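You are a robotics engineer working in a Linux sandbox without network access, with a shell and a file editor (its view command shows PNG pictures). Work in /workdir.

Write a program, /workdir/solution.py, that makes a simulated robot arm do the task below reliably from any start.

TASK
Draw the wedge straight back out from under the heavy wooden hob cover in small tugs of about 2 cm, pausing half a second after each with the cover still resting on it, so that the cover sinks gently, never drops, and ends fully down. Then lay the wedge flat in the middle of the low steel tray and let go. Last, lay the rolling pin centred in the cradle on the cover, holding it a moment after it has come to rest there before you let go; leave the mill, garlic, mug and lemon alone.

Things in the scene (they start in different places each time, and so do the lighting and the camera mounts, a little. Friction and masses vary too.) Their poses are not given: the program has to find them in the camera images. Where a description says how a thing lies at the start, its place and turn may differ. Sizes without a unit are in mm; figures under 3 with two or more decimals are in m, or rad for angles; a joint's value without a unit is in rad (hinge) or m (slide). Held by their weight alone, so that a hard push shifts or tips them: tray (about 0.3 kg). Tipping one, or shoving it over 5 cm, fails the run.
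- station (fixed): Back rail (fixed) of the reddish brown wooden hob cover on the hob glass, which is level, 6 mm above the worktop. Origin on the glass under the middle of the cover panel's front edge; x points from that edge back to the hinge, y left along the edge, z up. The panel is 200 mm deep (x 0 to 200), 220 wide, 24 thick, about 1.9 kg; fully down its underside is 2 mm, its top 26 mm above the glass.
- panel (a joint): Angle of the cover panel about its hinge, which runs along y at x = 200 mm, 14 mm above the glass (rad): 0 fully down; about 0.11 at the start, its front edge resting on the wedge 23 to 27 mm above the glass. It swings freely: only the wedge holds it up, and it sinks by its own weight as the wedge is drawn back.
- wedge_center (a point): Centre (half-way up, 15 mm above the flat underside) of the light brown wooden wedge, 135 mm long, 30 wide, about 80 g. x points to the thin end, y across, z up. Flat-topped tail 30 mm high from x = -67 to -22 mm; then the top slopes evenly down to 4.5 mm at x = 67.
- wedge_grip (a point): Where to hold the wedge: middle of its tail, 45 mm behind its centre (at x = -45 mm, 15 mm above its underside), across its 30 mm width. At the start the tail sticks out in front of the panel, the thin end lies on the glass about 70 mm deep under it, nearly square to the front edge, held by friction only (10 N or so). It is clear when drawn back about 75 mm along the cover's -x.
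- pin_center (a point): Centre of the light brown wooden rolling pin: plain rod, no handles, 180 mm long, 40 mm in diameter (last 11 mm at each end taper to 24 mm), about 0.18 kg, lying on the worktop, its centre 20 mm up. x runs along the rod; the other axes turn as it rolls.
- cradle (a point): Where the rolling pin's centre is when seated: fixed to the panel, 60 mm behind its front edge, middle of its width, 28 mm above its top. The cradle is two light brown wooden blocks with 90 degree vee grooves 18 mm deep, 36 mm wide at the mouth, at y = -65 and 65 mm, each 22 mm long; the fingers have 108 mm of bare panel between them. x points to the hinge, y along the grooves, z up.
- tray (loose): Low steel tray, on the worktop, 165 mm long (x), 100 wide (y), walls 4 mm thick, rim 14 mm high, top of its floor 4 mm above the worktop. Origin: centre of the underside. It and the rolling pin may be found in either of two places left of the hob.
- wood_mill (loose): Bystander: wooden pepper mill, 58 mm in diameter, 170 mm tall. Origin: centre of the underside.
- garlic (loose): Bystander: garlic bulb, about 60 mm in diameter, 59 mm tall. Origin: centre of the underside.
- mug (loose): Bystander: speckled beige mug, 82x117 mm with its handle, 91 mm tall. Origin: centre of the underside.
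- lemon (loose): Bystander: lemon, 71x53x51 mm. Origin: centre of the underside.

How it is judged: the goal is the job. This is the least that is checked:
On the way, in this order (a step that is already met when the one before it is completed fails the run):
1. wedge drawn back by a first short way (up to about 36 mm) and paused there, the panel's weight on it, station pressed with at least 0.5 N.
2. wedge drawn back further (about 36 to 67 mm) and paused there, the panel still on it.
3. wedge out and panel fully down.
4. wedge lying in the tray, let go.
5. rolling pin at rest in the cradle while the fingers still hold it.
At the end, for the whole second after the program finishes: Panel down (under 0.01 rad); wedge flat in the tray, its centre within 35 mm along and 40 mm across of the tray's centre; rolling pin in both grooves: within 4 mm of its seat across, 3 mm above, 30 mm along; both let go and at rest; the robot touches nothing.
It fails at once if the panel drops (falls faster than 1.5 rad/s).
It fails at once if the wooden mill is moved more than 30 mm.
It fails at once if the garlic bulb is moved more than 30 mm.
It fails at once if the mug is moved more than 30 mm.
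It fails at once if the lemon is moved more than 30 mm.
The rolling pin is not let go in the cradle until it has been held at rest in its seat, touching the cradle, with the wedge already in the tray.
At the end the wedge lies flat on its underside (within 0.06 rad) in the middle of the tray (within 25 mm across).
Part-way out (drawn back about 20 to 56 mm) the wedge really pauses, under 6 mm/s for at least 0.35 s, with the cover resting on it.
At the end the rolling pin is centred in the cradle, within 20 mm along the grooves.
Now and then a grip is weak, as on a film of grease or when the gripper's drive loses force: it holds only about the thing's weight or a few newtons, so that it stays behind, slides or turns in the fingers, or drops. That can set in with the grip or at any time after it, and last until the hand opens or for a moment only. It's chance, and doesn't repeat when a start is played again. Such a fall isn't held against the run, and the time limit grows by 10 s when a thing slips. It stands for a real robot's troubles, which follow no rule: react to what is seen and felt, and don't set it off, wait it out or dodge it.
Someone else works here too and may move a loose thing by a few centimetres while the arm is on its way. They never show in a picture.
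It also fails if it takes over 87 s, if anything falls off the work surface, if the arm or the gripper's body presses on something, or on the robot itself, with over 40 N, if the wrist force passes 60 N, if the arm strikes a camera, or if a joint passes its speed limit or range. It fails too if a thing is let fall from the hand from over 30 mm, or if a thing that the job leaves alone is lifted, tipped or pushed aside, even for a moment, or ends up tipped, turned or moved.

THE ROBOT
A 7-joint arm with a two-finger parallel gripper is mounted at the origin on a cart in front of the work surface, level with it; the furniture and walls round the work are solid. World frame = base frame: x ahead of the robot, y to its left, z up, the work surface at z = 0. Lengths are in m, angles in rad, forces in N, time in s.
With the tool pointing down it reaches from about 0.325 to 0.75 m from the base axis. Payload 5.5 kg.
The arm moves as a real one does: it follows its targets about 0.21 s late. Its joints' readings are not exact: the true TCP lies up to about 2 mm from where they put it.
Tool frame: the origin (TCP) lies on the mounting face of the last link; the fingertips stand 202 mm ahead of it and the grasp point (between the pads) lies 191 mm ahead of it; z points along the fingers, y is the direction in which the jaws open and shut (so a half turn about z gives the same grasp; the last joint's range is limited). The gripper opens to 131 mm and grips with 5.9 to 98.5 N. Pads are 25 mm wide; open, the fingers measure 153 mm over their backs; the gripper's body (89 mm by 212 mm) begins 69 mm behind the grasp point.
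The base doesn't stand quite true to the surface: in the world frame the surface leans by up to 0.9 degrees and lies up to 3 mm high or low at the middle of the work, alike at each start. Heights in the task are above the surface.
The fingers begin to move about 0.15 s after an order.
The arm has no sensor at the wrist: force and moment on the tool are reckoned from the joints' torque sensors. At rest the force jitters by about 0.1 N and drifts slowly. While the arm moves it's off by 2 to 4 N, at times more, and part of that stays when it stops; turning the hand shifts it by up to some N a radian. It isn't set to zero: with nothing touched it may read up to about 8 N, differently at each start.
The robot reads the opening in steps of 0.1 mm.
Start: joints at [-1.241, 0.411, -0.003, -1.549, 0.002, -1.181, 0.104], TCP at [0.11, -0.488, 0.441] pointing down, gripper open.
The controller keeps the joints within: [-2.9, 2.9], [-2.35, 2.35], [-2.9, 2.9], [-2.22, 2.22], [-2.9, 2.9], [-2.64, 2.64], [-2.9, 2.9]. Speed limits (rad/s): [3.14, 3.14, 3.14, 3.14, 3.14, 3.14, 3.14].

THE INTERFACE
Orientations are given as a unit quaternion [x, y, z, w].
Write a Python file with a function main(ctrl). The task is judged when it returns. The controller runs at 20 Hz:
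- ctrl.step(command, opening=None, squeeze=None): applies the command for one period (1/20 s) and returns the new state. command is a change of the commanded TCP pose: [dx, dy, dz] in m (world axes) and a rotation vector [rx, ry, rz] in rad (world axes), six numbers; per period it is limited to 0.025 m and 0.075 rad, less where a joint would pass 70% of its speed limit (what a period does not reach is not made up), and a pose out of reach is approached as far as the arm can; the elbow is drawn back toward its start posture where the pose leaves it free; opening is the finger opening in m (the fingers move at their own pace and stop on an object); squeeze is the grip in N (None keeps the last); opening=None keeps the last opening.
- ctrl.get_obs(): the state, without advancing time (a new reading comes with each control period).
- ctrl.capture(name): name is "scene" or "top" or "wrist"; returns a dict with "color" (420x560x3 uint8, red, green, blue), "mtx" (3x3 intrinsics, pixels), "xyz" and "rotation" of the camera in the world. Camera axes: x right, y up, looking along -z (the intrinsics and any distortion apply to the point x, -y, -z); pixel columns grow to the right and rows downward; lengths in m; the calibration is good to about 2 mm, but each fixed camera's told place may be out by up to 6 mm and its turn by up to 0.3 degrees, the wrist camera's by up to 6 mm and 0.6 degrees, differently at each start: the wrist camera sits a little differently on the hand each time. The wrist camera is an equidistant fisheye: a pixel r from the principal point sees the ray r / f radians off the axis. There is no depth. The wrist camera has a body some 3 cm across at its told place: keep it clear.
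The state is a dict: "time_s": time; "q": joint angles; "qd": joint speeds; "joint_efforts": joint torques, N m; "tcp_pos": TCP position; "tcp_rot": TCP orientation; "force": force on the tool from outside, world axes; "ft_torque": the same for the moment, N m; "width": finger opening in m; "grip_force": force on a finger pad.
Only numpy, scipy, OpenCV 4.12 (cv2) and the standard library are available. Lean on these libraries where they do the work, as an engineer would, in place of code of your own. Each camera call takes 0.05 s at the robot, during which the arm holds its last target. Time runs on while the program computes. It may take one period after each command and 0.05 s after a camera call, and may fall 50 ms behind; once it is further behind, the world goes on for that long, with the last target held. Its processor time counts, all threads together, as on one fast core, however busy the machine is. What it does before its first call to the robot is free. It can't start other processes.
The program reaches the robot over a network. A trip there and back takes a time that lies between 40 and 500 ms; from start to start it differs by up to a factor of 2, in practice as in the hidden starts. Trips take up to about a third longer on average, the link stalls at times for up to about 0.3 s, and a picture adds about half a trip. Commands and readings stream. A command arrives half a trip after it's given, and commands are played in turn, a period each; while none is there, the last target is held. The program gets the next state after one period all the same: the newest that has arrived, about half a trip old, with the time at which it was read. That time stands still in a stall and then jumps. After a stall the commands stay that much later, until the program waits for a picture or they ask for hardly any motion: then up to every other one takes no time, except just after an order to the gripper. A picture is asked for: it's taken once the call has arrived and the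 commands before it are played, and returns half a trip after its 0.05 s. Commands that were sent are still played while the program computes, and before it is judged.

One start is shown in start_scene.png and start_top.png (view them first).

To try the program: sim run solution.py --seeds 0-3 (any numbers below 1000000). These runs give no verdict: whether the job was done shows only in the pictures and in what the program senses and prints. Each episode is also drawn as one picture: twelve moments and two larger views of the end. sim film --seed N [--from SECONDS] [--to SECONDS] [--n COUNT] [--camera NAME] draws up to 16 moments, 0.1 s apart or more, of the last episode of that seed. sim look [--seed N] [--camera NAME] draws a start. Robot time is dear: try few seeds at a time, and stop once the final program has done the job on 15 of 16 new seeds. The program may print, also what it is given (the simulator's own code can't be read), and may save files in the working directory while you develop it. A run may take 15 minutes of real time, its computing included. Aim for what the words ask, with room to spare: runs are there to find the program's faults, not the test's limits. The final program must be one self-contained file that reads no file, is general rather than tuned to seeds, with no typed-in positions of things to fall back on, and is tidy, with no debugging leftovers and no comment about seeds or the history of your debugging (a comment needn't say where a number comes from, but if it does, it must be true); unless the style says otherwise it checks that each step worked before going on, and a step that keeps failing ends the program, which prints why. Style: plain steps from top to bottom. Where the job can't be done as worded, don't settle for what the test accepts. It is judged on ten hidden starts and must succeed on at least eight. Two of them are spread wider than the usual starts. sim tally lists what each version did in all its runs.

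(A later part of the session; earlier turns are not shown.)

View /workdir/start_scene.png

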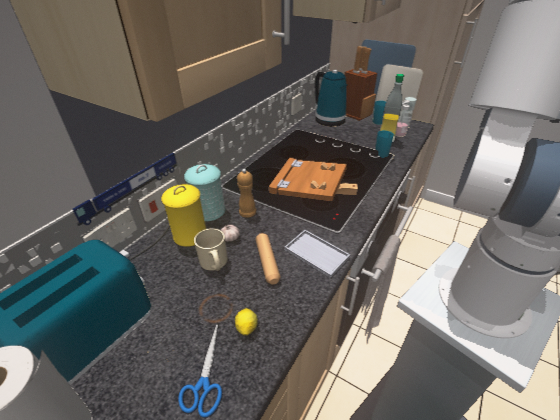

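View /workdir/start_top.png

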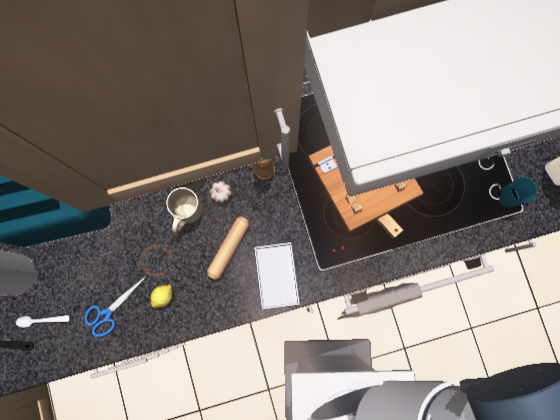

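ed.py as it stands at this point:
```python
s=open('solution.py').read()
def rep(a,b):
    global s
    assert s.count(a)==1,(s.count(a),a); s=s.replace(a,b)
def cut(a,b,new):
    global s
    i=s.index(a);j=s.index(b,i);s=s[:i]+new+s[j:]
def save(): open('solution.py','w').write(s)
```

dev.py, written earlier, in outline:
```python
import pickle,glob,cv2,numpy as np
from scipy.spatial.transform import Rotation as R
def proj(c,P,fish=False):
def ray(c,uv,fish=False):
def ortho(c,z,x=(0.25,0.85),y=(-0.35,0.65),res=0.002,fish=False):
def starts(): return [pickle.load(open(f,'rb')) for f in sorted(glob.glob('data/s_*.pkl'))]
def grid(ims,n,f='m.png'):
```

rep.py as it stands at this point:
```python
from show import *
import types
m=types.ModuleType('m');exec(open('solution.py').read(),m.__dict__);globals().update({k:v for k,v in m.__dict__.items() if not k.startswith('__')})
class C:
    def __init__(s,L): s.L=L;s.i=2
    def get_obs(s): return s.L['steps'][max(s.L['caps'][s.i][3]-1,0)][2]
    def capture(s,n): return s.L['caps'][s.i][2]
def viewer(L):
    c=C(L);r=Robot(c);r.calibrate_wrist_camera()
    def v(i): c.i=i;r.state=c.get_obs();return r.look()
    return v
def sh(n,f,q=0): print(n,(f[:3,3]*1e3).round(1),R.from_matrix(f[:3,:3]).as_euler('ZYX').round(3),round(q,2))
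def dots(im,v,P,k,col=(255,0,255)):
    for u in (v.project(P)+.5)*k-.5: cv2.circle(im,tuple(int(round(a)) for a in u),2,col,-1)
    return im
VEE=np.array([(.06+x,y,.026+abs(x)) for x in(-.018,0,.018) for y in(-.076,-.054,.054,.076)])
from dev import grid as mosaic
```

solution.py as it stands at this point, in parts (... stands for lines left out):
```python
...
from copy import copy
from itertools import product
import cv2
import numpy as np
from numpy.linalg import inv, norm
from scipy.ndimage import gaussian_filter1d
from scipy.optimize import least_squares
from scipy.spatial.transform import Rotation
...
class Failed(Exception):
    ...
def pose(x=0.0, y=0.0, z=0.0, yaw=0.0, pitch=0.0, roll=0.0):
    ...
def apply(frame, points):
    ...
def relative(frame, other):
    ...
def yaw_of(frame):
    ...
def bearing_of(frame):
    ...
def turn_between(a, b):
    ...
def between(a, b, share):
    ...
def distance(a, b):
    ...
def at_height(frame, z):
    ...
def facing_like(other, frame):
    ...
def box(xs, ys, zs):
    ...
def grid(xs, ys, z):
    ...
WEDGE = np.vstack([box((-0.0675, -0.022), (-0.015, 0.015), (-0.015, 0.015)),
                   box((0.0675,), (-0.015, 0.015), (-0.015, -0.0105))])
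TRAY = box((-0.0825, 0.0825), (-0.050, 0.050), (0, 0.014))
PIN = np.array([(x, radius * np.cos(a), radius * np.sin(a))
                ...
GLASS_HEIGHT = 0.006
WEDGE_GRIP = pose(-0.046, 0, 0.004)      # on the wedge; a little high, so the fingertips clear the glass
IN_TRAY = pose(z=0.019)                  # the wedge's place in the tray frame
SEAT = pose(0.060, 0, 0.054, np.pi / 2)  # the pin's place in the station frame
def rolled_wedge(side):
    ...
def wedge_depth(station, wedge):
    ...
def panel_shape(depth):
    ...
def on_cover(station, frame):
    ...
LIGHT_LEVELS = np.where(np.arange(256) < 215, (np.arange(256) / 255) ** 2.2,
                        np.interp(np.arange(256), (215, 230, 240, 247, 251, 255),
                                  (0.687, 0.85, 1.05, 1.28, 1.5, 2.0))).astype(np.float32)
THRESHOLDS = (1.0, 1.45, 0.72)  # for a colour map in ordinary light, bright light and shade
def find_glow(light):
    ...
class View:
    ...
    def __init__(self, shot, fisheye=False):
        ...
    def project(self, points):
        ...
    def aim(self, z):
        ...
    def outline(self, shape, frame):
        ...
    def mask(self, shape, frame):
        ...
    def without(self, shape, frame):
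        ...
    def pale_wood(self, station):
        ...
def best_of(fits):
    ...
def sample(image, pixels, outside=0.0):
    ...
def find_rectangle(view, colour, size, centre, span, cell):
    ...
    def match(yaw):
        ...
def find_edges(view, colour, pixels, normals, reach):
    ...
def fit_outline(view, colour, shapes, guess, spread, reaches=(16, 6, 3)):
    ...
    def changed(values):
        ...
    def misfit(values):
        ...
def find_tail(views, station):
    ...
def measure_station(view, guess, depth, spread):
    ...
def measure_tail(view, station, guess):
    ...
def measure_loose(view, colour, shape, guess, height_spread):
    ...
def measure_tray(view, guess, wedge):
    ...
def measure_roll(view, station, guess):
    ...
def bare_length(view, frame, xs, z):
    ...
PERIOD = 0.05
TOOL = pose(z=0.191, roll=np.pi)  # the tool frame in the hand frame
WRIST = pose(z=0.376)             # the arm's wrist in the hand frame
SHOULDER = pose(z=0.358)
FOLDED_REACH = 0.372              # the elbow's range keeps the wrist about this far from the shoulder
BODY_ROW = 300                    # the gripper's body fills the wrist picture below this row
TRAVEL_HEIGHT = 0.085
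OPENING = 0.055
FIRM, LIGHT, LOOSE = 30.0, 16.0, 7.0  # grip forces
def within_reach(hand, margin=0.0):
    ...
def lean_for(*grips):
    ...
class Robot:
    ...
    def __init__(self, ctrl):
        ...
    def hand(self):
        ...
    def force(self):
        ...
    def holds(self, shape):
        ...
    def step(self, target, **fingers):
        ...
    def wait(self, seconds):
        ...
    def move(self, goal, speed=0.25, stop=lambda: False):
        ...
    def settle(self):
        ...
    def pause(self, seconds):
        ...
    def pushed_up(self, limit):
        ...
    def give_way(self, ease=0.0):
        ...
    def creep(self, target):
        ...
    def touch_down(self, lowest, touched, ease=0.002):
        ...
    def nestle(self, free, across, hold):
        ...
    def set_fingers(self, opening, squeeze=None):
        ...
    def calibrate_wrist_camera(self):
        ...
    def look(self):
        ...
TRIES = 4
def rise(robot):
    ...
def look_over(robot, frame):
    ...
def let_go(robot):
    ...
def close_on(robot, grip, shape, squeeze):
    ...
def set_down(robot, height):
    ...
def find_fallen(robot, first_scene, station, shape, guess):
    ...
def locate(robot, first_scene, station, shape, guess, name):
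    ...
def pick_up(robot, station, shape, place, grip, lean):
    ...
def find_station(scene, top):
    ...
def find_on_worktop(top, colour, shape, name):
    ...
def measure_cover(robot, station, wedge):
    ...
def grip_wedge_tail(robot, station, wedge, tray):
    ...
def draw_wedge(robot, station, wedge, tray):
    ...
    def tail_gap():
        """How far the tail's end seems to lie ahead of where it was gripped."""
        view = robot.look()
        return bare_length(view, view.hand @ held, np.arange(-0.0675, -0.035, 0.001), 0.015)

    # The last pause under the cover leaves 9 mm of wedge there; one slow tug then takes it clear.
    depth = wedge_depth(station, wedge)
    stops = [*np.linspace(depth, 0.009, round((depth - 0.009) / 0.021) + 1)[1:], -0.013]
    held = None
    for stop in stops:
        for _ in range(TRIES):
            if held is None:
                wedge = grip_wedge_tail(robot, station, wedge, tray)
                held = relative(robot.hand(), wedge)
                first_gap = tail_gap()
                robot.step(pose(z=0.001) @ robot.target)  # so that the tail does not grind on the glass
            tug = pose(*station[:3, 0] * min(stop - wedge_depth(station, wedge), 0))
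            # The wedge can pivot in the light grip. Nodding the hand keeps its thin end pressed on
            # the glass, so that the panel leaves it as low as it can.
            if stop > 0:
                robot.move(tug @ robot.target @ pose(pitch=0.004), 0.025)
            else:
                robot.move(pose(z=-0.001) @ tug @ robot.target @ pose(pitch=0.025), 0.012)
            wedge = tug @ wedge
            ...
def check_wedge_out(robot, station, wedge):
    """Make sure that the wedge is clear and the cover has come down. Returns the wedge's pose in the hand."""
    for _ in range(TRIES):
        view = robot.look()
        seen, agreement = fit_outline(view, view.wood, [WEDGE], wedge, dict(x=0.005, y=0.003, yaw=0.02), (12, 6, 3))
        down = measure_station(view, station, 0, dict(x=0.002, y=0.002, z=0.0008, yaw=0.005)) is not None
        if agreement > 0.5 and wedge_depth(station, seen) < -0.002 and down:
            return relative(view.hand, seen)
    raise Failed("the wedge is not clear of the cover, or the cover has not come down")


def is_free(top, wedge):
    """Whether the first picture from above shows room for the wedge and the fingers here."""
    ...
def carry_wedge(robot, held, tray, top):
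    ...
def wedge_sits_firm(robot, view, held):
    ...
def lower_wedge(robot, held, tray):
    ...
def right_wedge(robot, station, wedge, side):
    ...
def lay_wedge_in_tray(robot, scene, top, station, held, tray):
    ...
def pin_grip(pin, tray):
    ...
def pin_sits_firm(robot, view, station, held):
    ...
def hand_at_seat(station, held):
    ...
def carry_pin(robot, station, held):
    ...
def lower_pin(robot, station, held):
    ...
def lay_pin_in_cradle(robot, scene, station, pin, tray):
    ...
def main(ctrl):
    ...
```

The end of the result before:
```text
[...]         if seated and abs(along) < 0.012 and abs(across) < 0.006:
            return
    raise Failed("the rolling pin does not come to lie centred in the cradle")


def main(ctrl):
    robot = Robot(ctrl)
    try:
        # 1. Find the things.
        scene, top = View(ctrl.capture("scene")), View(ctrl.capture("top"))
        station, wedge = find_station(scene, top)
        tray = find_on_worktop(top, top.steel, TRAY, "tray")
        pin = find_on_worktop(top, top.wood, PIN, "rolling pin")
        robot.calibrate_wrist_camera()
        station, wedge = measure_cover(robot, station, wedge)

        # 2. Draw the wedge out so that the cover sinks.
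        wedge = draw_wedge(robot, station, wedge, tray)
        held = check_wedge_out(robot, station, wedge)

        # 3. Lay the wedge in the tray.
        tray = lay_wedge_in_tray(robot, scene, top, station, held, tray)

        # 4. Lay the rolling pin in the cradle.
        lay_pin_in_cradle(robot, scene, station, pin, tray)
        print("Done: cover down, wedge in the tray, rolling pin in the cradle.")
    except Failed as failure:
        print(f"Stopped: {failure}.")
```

```bash
cd /workdir; python3 - <<'E'
from ed import *
cut("                first_gap = tail_gap()","            wedge = tug @ wedge",'''                first_gap, free = tail_gap(), robot.force()
                robot.step(pose(z=0.001) @ robot.target)
            tug = pose(*station[:3, 0] * min(stop - wedge_depth(station, wedge), 0))
            # The hand's height follows the force, so that it neither grinds the wedge nor lifts it.
            trim = pose(z=np.clip(1e-4 * ((robot.force() - free)[2] - 1), -0.001, 0.001))
            # The wedge can pivot in the light grip. Nodding the hand keeps its thin end pressed on
            # the glass, so that the panel leaves it as low as it can.
            nod, speed = (0.004, 0.025) if stop > 0 else (0.025, 0.012)
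            robot.move(trim @ tug @ robot.target @ pose(pitch=nod), speed)
''')
rep('''            return relative(view.hand, seen)
''','''            return relative(view.hand, seen)
        tug = pose(*station[:3, 0] * -0.005)
        robot.move(tug @ robot.target, 0.008)
        robot.pause(0.35)
        wedge = tug @ wedge
''')
save()
E
awk 'length>120' solution.py; sim run solution.py --seeds 200-207 | grep -v printed | sed 's/(forces smoothed.*limit)//' | tee f1.txt
```

```text
seed 200: ran (49.93 s, 1.05 s of it while the program computed)
  peaks : {'wrist_N': 30.63, 'joint_speed': 0.54}
    Done: cover down, wedge in the tray, rolling pin in the cradle.
seed 201: ran (47.64 s, 0.9 s of it while the program computed)
  peaks : {'wrist_N': 17.69, 'joint_speed': 0.51}
    Done: cover down, wedge in the tray, rolling pin in the cradle.
seed 202: ran (47.73 s, 0.9 s of it while the program computed)
  peaks : {'wrist_N': 27.06, 'joint_speed': 0.56}
    Done: cover down, wedge in the tray, rolling pin in the cradle.
seed 203: ran (50.6 s, 1.15 s of it while the program computed)
  peaks : {'wrist_N': 17.14, 'joint_speed': 0.5}; upsets: ['tray was moved 23 mm at 21.2 s']
    Done: cover down, wedge in the tray, rolling pin in the cradle.
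seed 204: ran (47.28 s, 0.92 s of it while the program computed)
  peaks : {'wrist_N': 29.02, 'joint_speed': 0.5}
    Done: cover down, wedge in the tray, rolling pin in the cradle.
seed 205: ran (49.03 s, 0.97 s of it while the program computed)
  peaks : {'wrist_N': 11.36, 'joint_speed': 0.49}; upsets: ['tray was moved 21 mm at 21.1 s']
    Done: cover down, wedge in the tray, rolling pin in the cradle.
seed 206: ran (47.22 s, 0.93 s of it while the program computed)
  peaks : {'wrist_N': 17.18, 'joint_speed': 0.5}; upsets: ['tray was moved 22 mm at 19.4 s']
    Done: cover down, wedge in the tray, rolling pin in the cradle.
seed 207: ran (50.81 s, 1.09 s of it while the program computed)
  peaks : {'wrist_N': 19.17, 'joint_speed': 0.51}; upsets: ['tray was moved 16 mm at 21.3 s']
    Done: cover down, wedge in the tray, rolling pin in the cradle.
seed 200 drawn, picture: /workdir/pics/film_85_200.png
seed 201 drawn, picture: /workdir/pics/film_85_201.png
seed 202 drawn, picture: /workdir/pics/film_85_202.png
seed 203 drawn, picture: /workdir/pics/film_85_203.png
seed 204 drawn, picture: /workdir/pics/film_85_204.png
seed 205 drawn, picture: /workdir/pics/film_85_205.png
seed 206 drawn, picture: /workdir/pics/film_85_206.png
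seed 207 drawn, picture: /workdir/pics/film_85_207.png
8 run
```

```bash
cd /workdir; sim run solution.py --seeds 208-215 | grep -v "printed\|drawn" | sed 's/(forces smoothed.*limit)//'; python3 - <<'E'
from dev import *
fs=sorted(glob.glob('pics/film_*_2[01][0-9].png'),key=lambda f:f[-7:]);ims=[]
for f in fs:
    a=cv2.imread(f)[...,::-1];im=np.hstack([a[790:990,210:440],a[850:1050,700:980]]).copy();cv2.putText(im,f[-7:-4],(3,14),0,.5,(0,255,0));ims.append(cv2.resize(im,None,fx=1.25,fy=1.25))
grid(ims,3)
E
sim film --seed 208 --from 6 --to 18 --n 12 --camera wrist; sim tally
```

View /workdir/m.png

```text
seed 208: ran (57.06 s, 1.0 s of it while the program computed)
  peaks : {'wrist_N': 16.87, 'joint_speed': 0.49}
    Done: cover down, wedge in the tray, rolling pin in the cradle.
seed 209: ran (47.23 s, 0.88 s of it while the program computed)
  peaks : {'wrist_N': 16.2, 'joint_speed': 0.46}
    Done: cover down, wedge in the tray, rolling pin in the cradle.
seed 210: ran (49.73 s, 1.02 s of it while the program computed)
  peaks : {'wrist_N': 26.43, 'joint_speed': 0.46}; upsets: ['tray was moved 23 mm at 21.2 s']
    Done: cover down, wedge in the tray, rolling pin in the cradle.
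seed 211: ran (58.69 s, 1.08 s of it while the program computed)
  peaks : {'wrist_N': 21.83, 'joint_speed': 0.47}; upsets: ['tray was moved 22 mm at 21.6 s']
    Done: cover down, wedge in the tray, rolling pin in the cradle.
seed 212: ran (49.59 s, 1.15 s of it while the program computed)
  peaks : {'wrist_N': 12.76, 'joint_speed': 0.47}
    Done: cover down, wedge in the tray, rolling pin in the cradle.
seed 213: ran (49.44 s, 0.99 s of it while the program computed)
  peaks : {'wrist_N': 14.09, 'joint_speed': 0.47}
    Done: cover down, wedge in the tray, rolling pin in the cradle.
seed 214: ran (46.27 s, 1.12 s of it while the program computed)
  peaks : {'wrist_N': 21.92, 'joint_speed': 0.58}; upsets: ['tray was moved 24 mm at 4.7 s']
    Done: cover down, wedge in the tray, rolling pin in the cradle.
seed 215: ran (51.13 s, 1.16 s of it while the program computed)
  peaks : {'wrist_N': 21.61, 'joint_speed': 0.43}; upsets: ['tray was moved 25 mm at 22.1 s']
    Done: cover down, wedge in the tray, rolling pin in the cradle.
8 run
picture: /workdir/pics/part_1_208.png
versions 1-1: 48 runs
version 2, ex.py: 1 runs, on seeds 0; peak wrist force 1 N, highest fall 0 mm, largest shift of a thing to be left alone 2 mm
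version 3, try.py: 1 runs, on seeds 0; peak wrist force 29 N, highest fall 0 mm, largest shift of a thing to be left alone 2 mm
version 4, try.py: 4 runs, on seeds 1-4; peak wrist force 35 N, highest fall 0 mm, largest shift of a thing to be left alone 2 mm
version 5, try.py: 6 runs, on seeds 1-6; peak wrist force 38 N, highest fall 0 mm, largest shift of a thing to be left alone 2 mm
version 6, try.py: 8 runs, on seeds 7-14; peak wrist force 41 N, highest fall 0 mm, largest shift of a thing to be left alone 2 mm
version 7, try.py: 1 runs, on seeds 15; peak wrist force 20 N, highest fall 0 mm, largest shift of a thing to be left alone 2 mm
version 8, try.py: 1 runs, on seeds 16; peak wrist force 13 N, highest fall 16 mm, largest shift of a thing to be left alone 2 mm
version 9, try.py: 1 runs, on seeds 17; peak wrist force 12 N, highest fall 46 mm, largest shift of a thing to be left alone 2 mm
version 10, try.py: 1 runs, on seeds 16; peak wrist force 16 N, highest fall 16 mm, largest shift of a thing to be left alone 2 mm
version 11, try.py: 1 runs, on seeds 16; peak wrist force 13 N, highest fall 16 mm, largest shift of a thing to be left alone 2 mm
version 12, try.py: 4 runs, on seeds 116-119; peak wrist force 33 N, highest fall 0 mm, largest shift of a thing to be left alone 2 mm
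version 13, solution.py as it stands: 16 runs, on seeds 200-215; peak wrist force 31 N, highest fall 0 mm, largest shift of a thing to be left alone 2 mm
```

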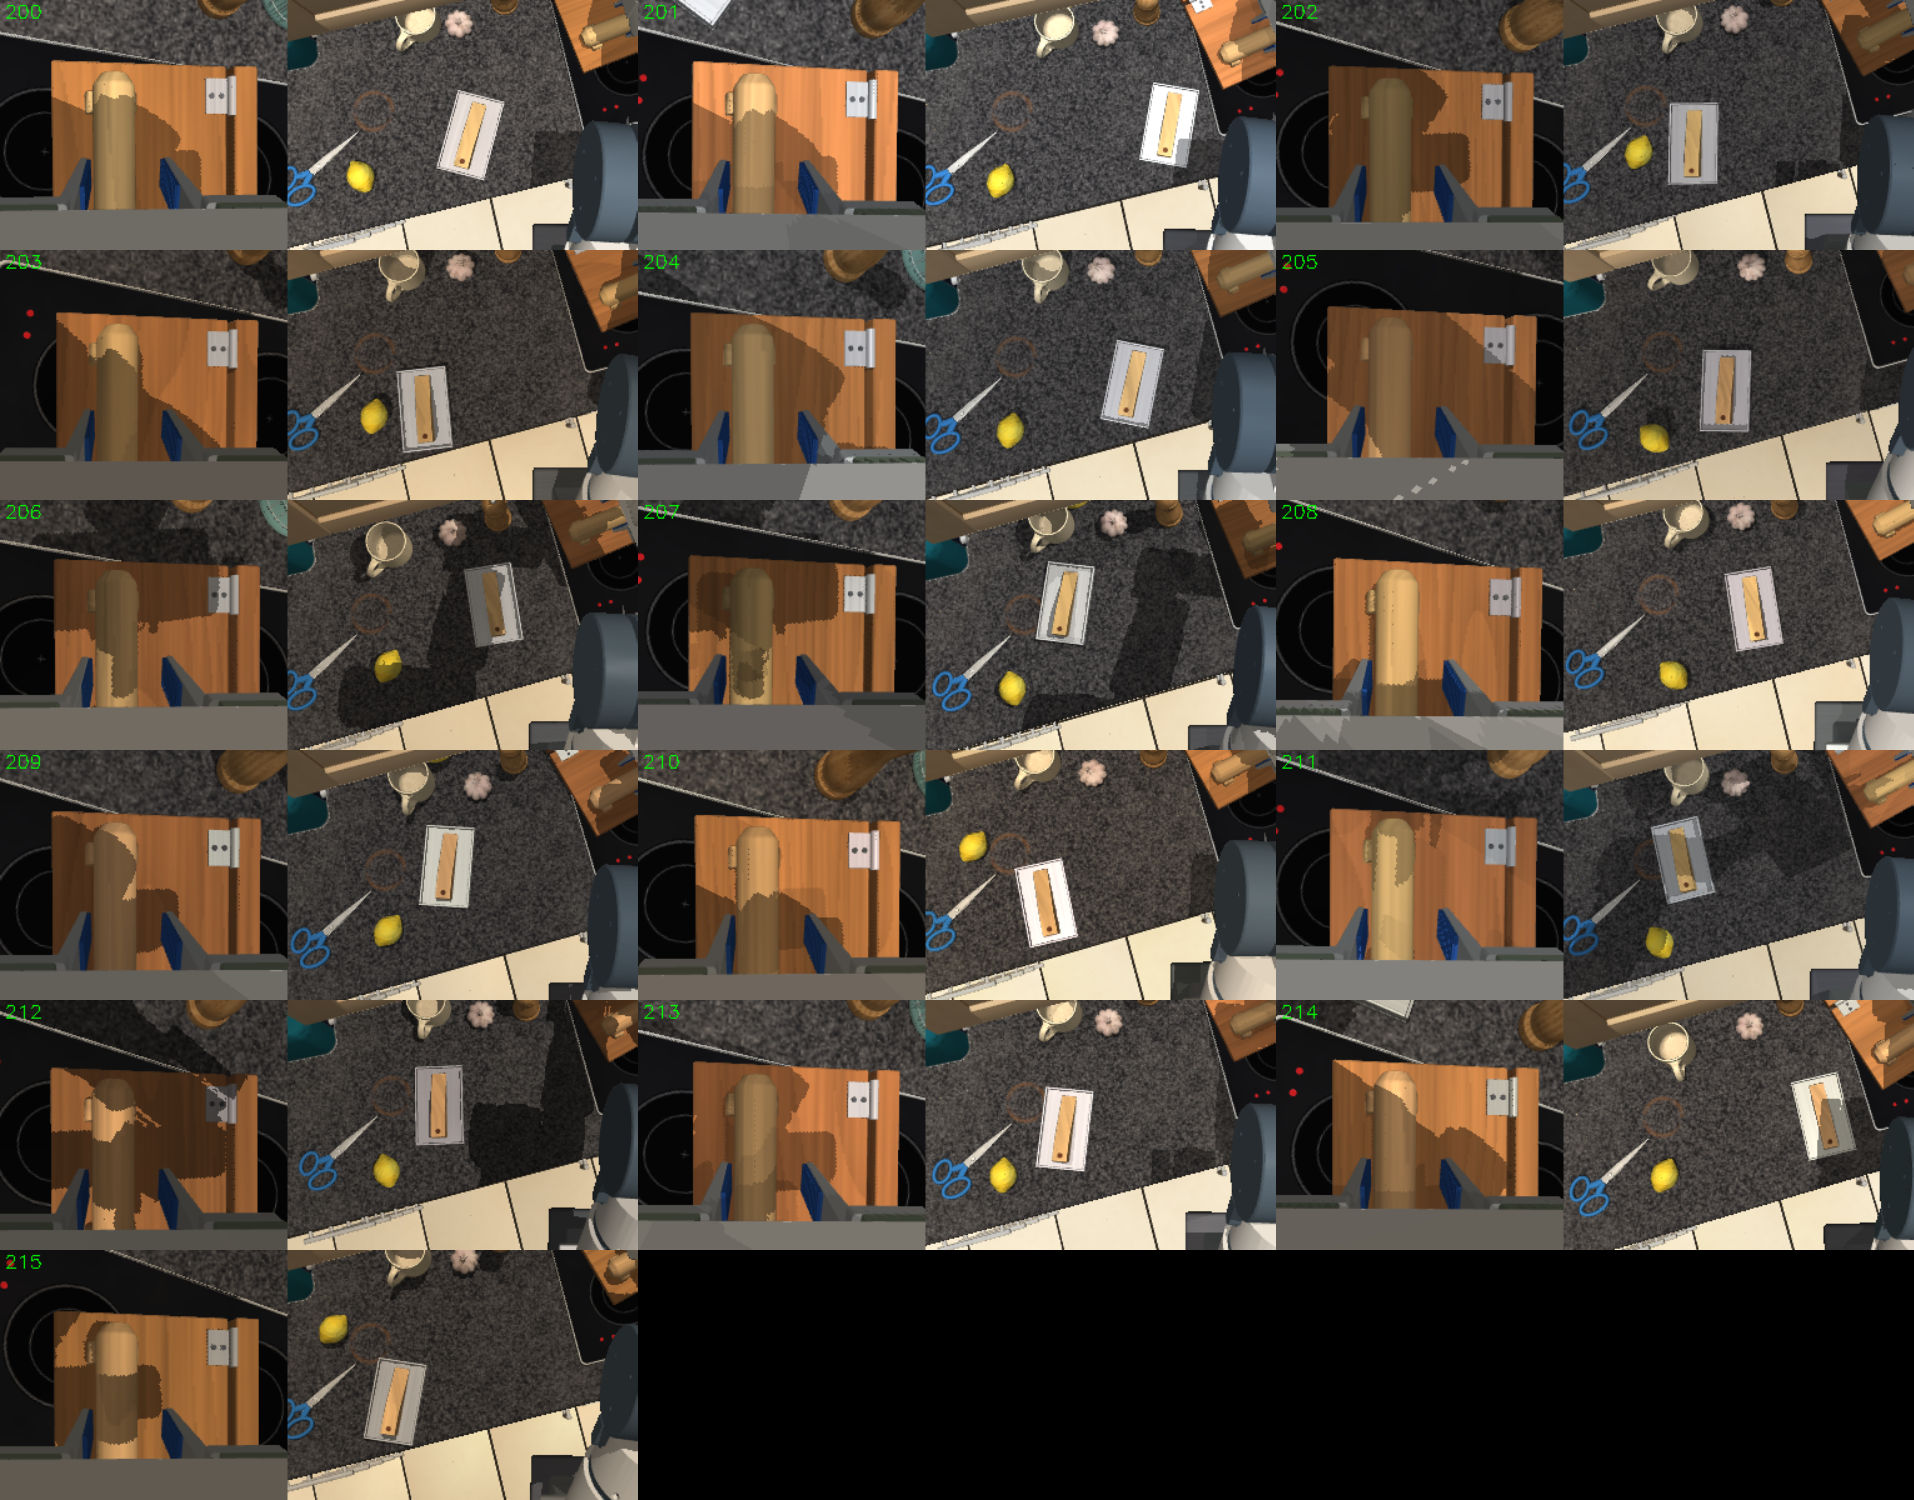

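```bash
cd /workdir; sim film --seed 208 --from 24 --to 57 --n 16 --camera wrist;sim film --seed 211 --from 24 --to 58 --n 16 --camera wrist; cat > t5.py <<'E'
from rep import *
import re
for f in sorted(glob.glob('data/r_*'))[11:]:
    L=pickle.load(open(f,'rb'));V=viewer(L);r=Robot(C(L))
    g=lambda e:[float(x) for x in re.findall(r'-?\d+\.\d+',e.split(':')[1])]
    a=g([e for e in L['ev'] if 'measure_cover' in e][0]);st=pose(*np.array(a[:3])/1e3,a[3]);w=pose(*np.array(a[6:9])/1e3,a[9])
    v=V(3);s6,_=fit_outline(v,v.wood,[panel_shape(wedge_depth(st,w))],st,dict(x=.01,y=.01,z=.01,yaw=.05,roll=.03))
    for c,k,o in L['steps']:
        r.state=o;h=r.hand()
        if o['time_s']>9 and -(h-w@WEDGE_GRIP)[:3,3]@st[:3,0]>wedge_depth(st,w)-.001: break
    gf=[(s[2]['time_s']) for s in L['steps'] if .5<s[2]['grip_force']<12 and s[2]['width']>.025]
    print(f[7:12],'hand roll',h[2,1].round(4),'cover roll',s6[2,1].round(4),'skew',round(a[9]-a[3],2),'weak samples',len(gf))
E
python3 t5.py; python3 -c "
import cv2,glob,numpy as np
a=[cv2.imread(sorted(glob.glob(f'pics/part_*_{s}.png'))[-1]) for s in (208,211)];cv2.imwrite('m.png',np.vstack(a))"
```

View /workdir/m.png

```text
picture: /workdir/pics/part_2_208.png
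picture: /workdir/pics/part_3_211.png
19795 hand roll -0.0021 cover roll 0.0051 skew 0.3 weak samples 0
19802 hand roll -0.002 cover roll 0.0055 skew 0.28 weak samples 0
19812 hand roll -0.0033 cover roll 0.0055 skew 0.23 weak samples 0
19832 hand roll -0.0023 cover roll -0.0016 skew 0.3 weak samples 15
19844 hand roll -0.0037 cover roll -0.0071 skew 0.18 weak samples 0
19845 hand roll -0.0027 cover roll 0.0052 skew 0.19 weak samples 0
19855 hand roll -0.0029 cover roll 0.006 skew 0.16 weak samples 0
19869 hand roll -0.0011 cover roll -0.0017 skew 0.28 weak samples 0
19964 hand roll -0.0025 cover roll 0.0036 skew 0.2 weak samples 4
20052 hand roll -0.0032 cover roll 0.0061 skew 0.29 weak samples 115
20132 hand roll -0.0017 cover roll 0.0043 skew 0.26 weak samples 0
20355 hand roll -0.0023 cover roll 0.008 skew 0.3 weak samples 0
20512 hand roll -0.0019 cover roll 0.0085 skew 0.3 weak samples 12
20810 hand roll -0.0028 cover roll 0.0049 skew 0.23 weak samples 0
20820 hand roll -0.0006 cover roll 0.0093 skew 0.32 weak samples 0
20821 hand roll -0.0014 cover roll 0.0026 skew 0.26 weak samples 0
20830 hand roll -0.0061 cover roll 0.002 skew 0.18 weak samples 7
```

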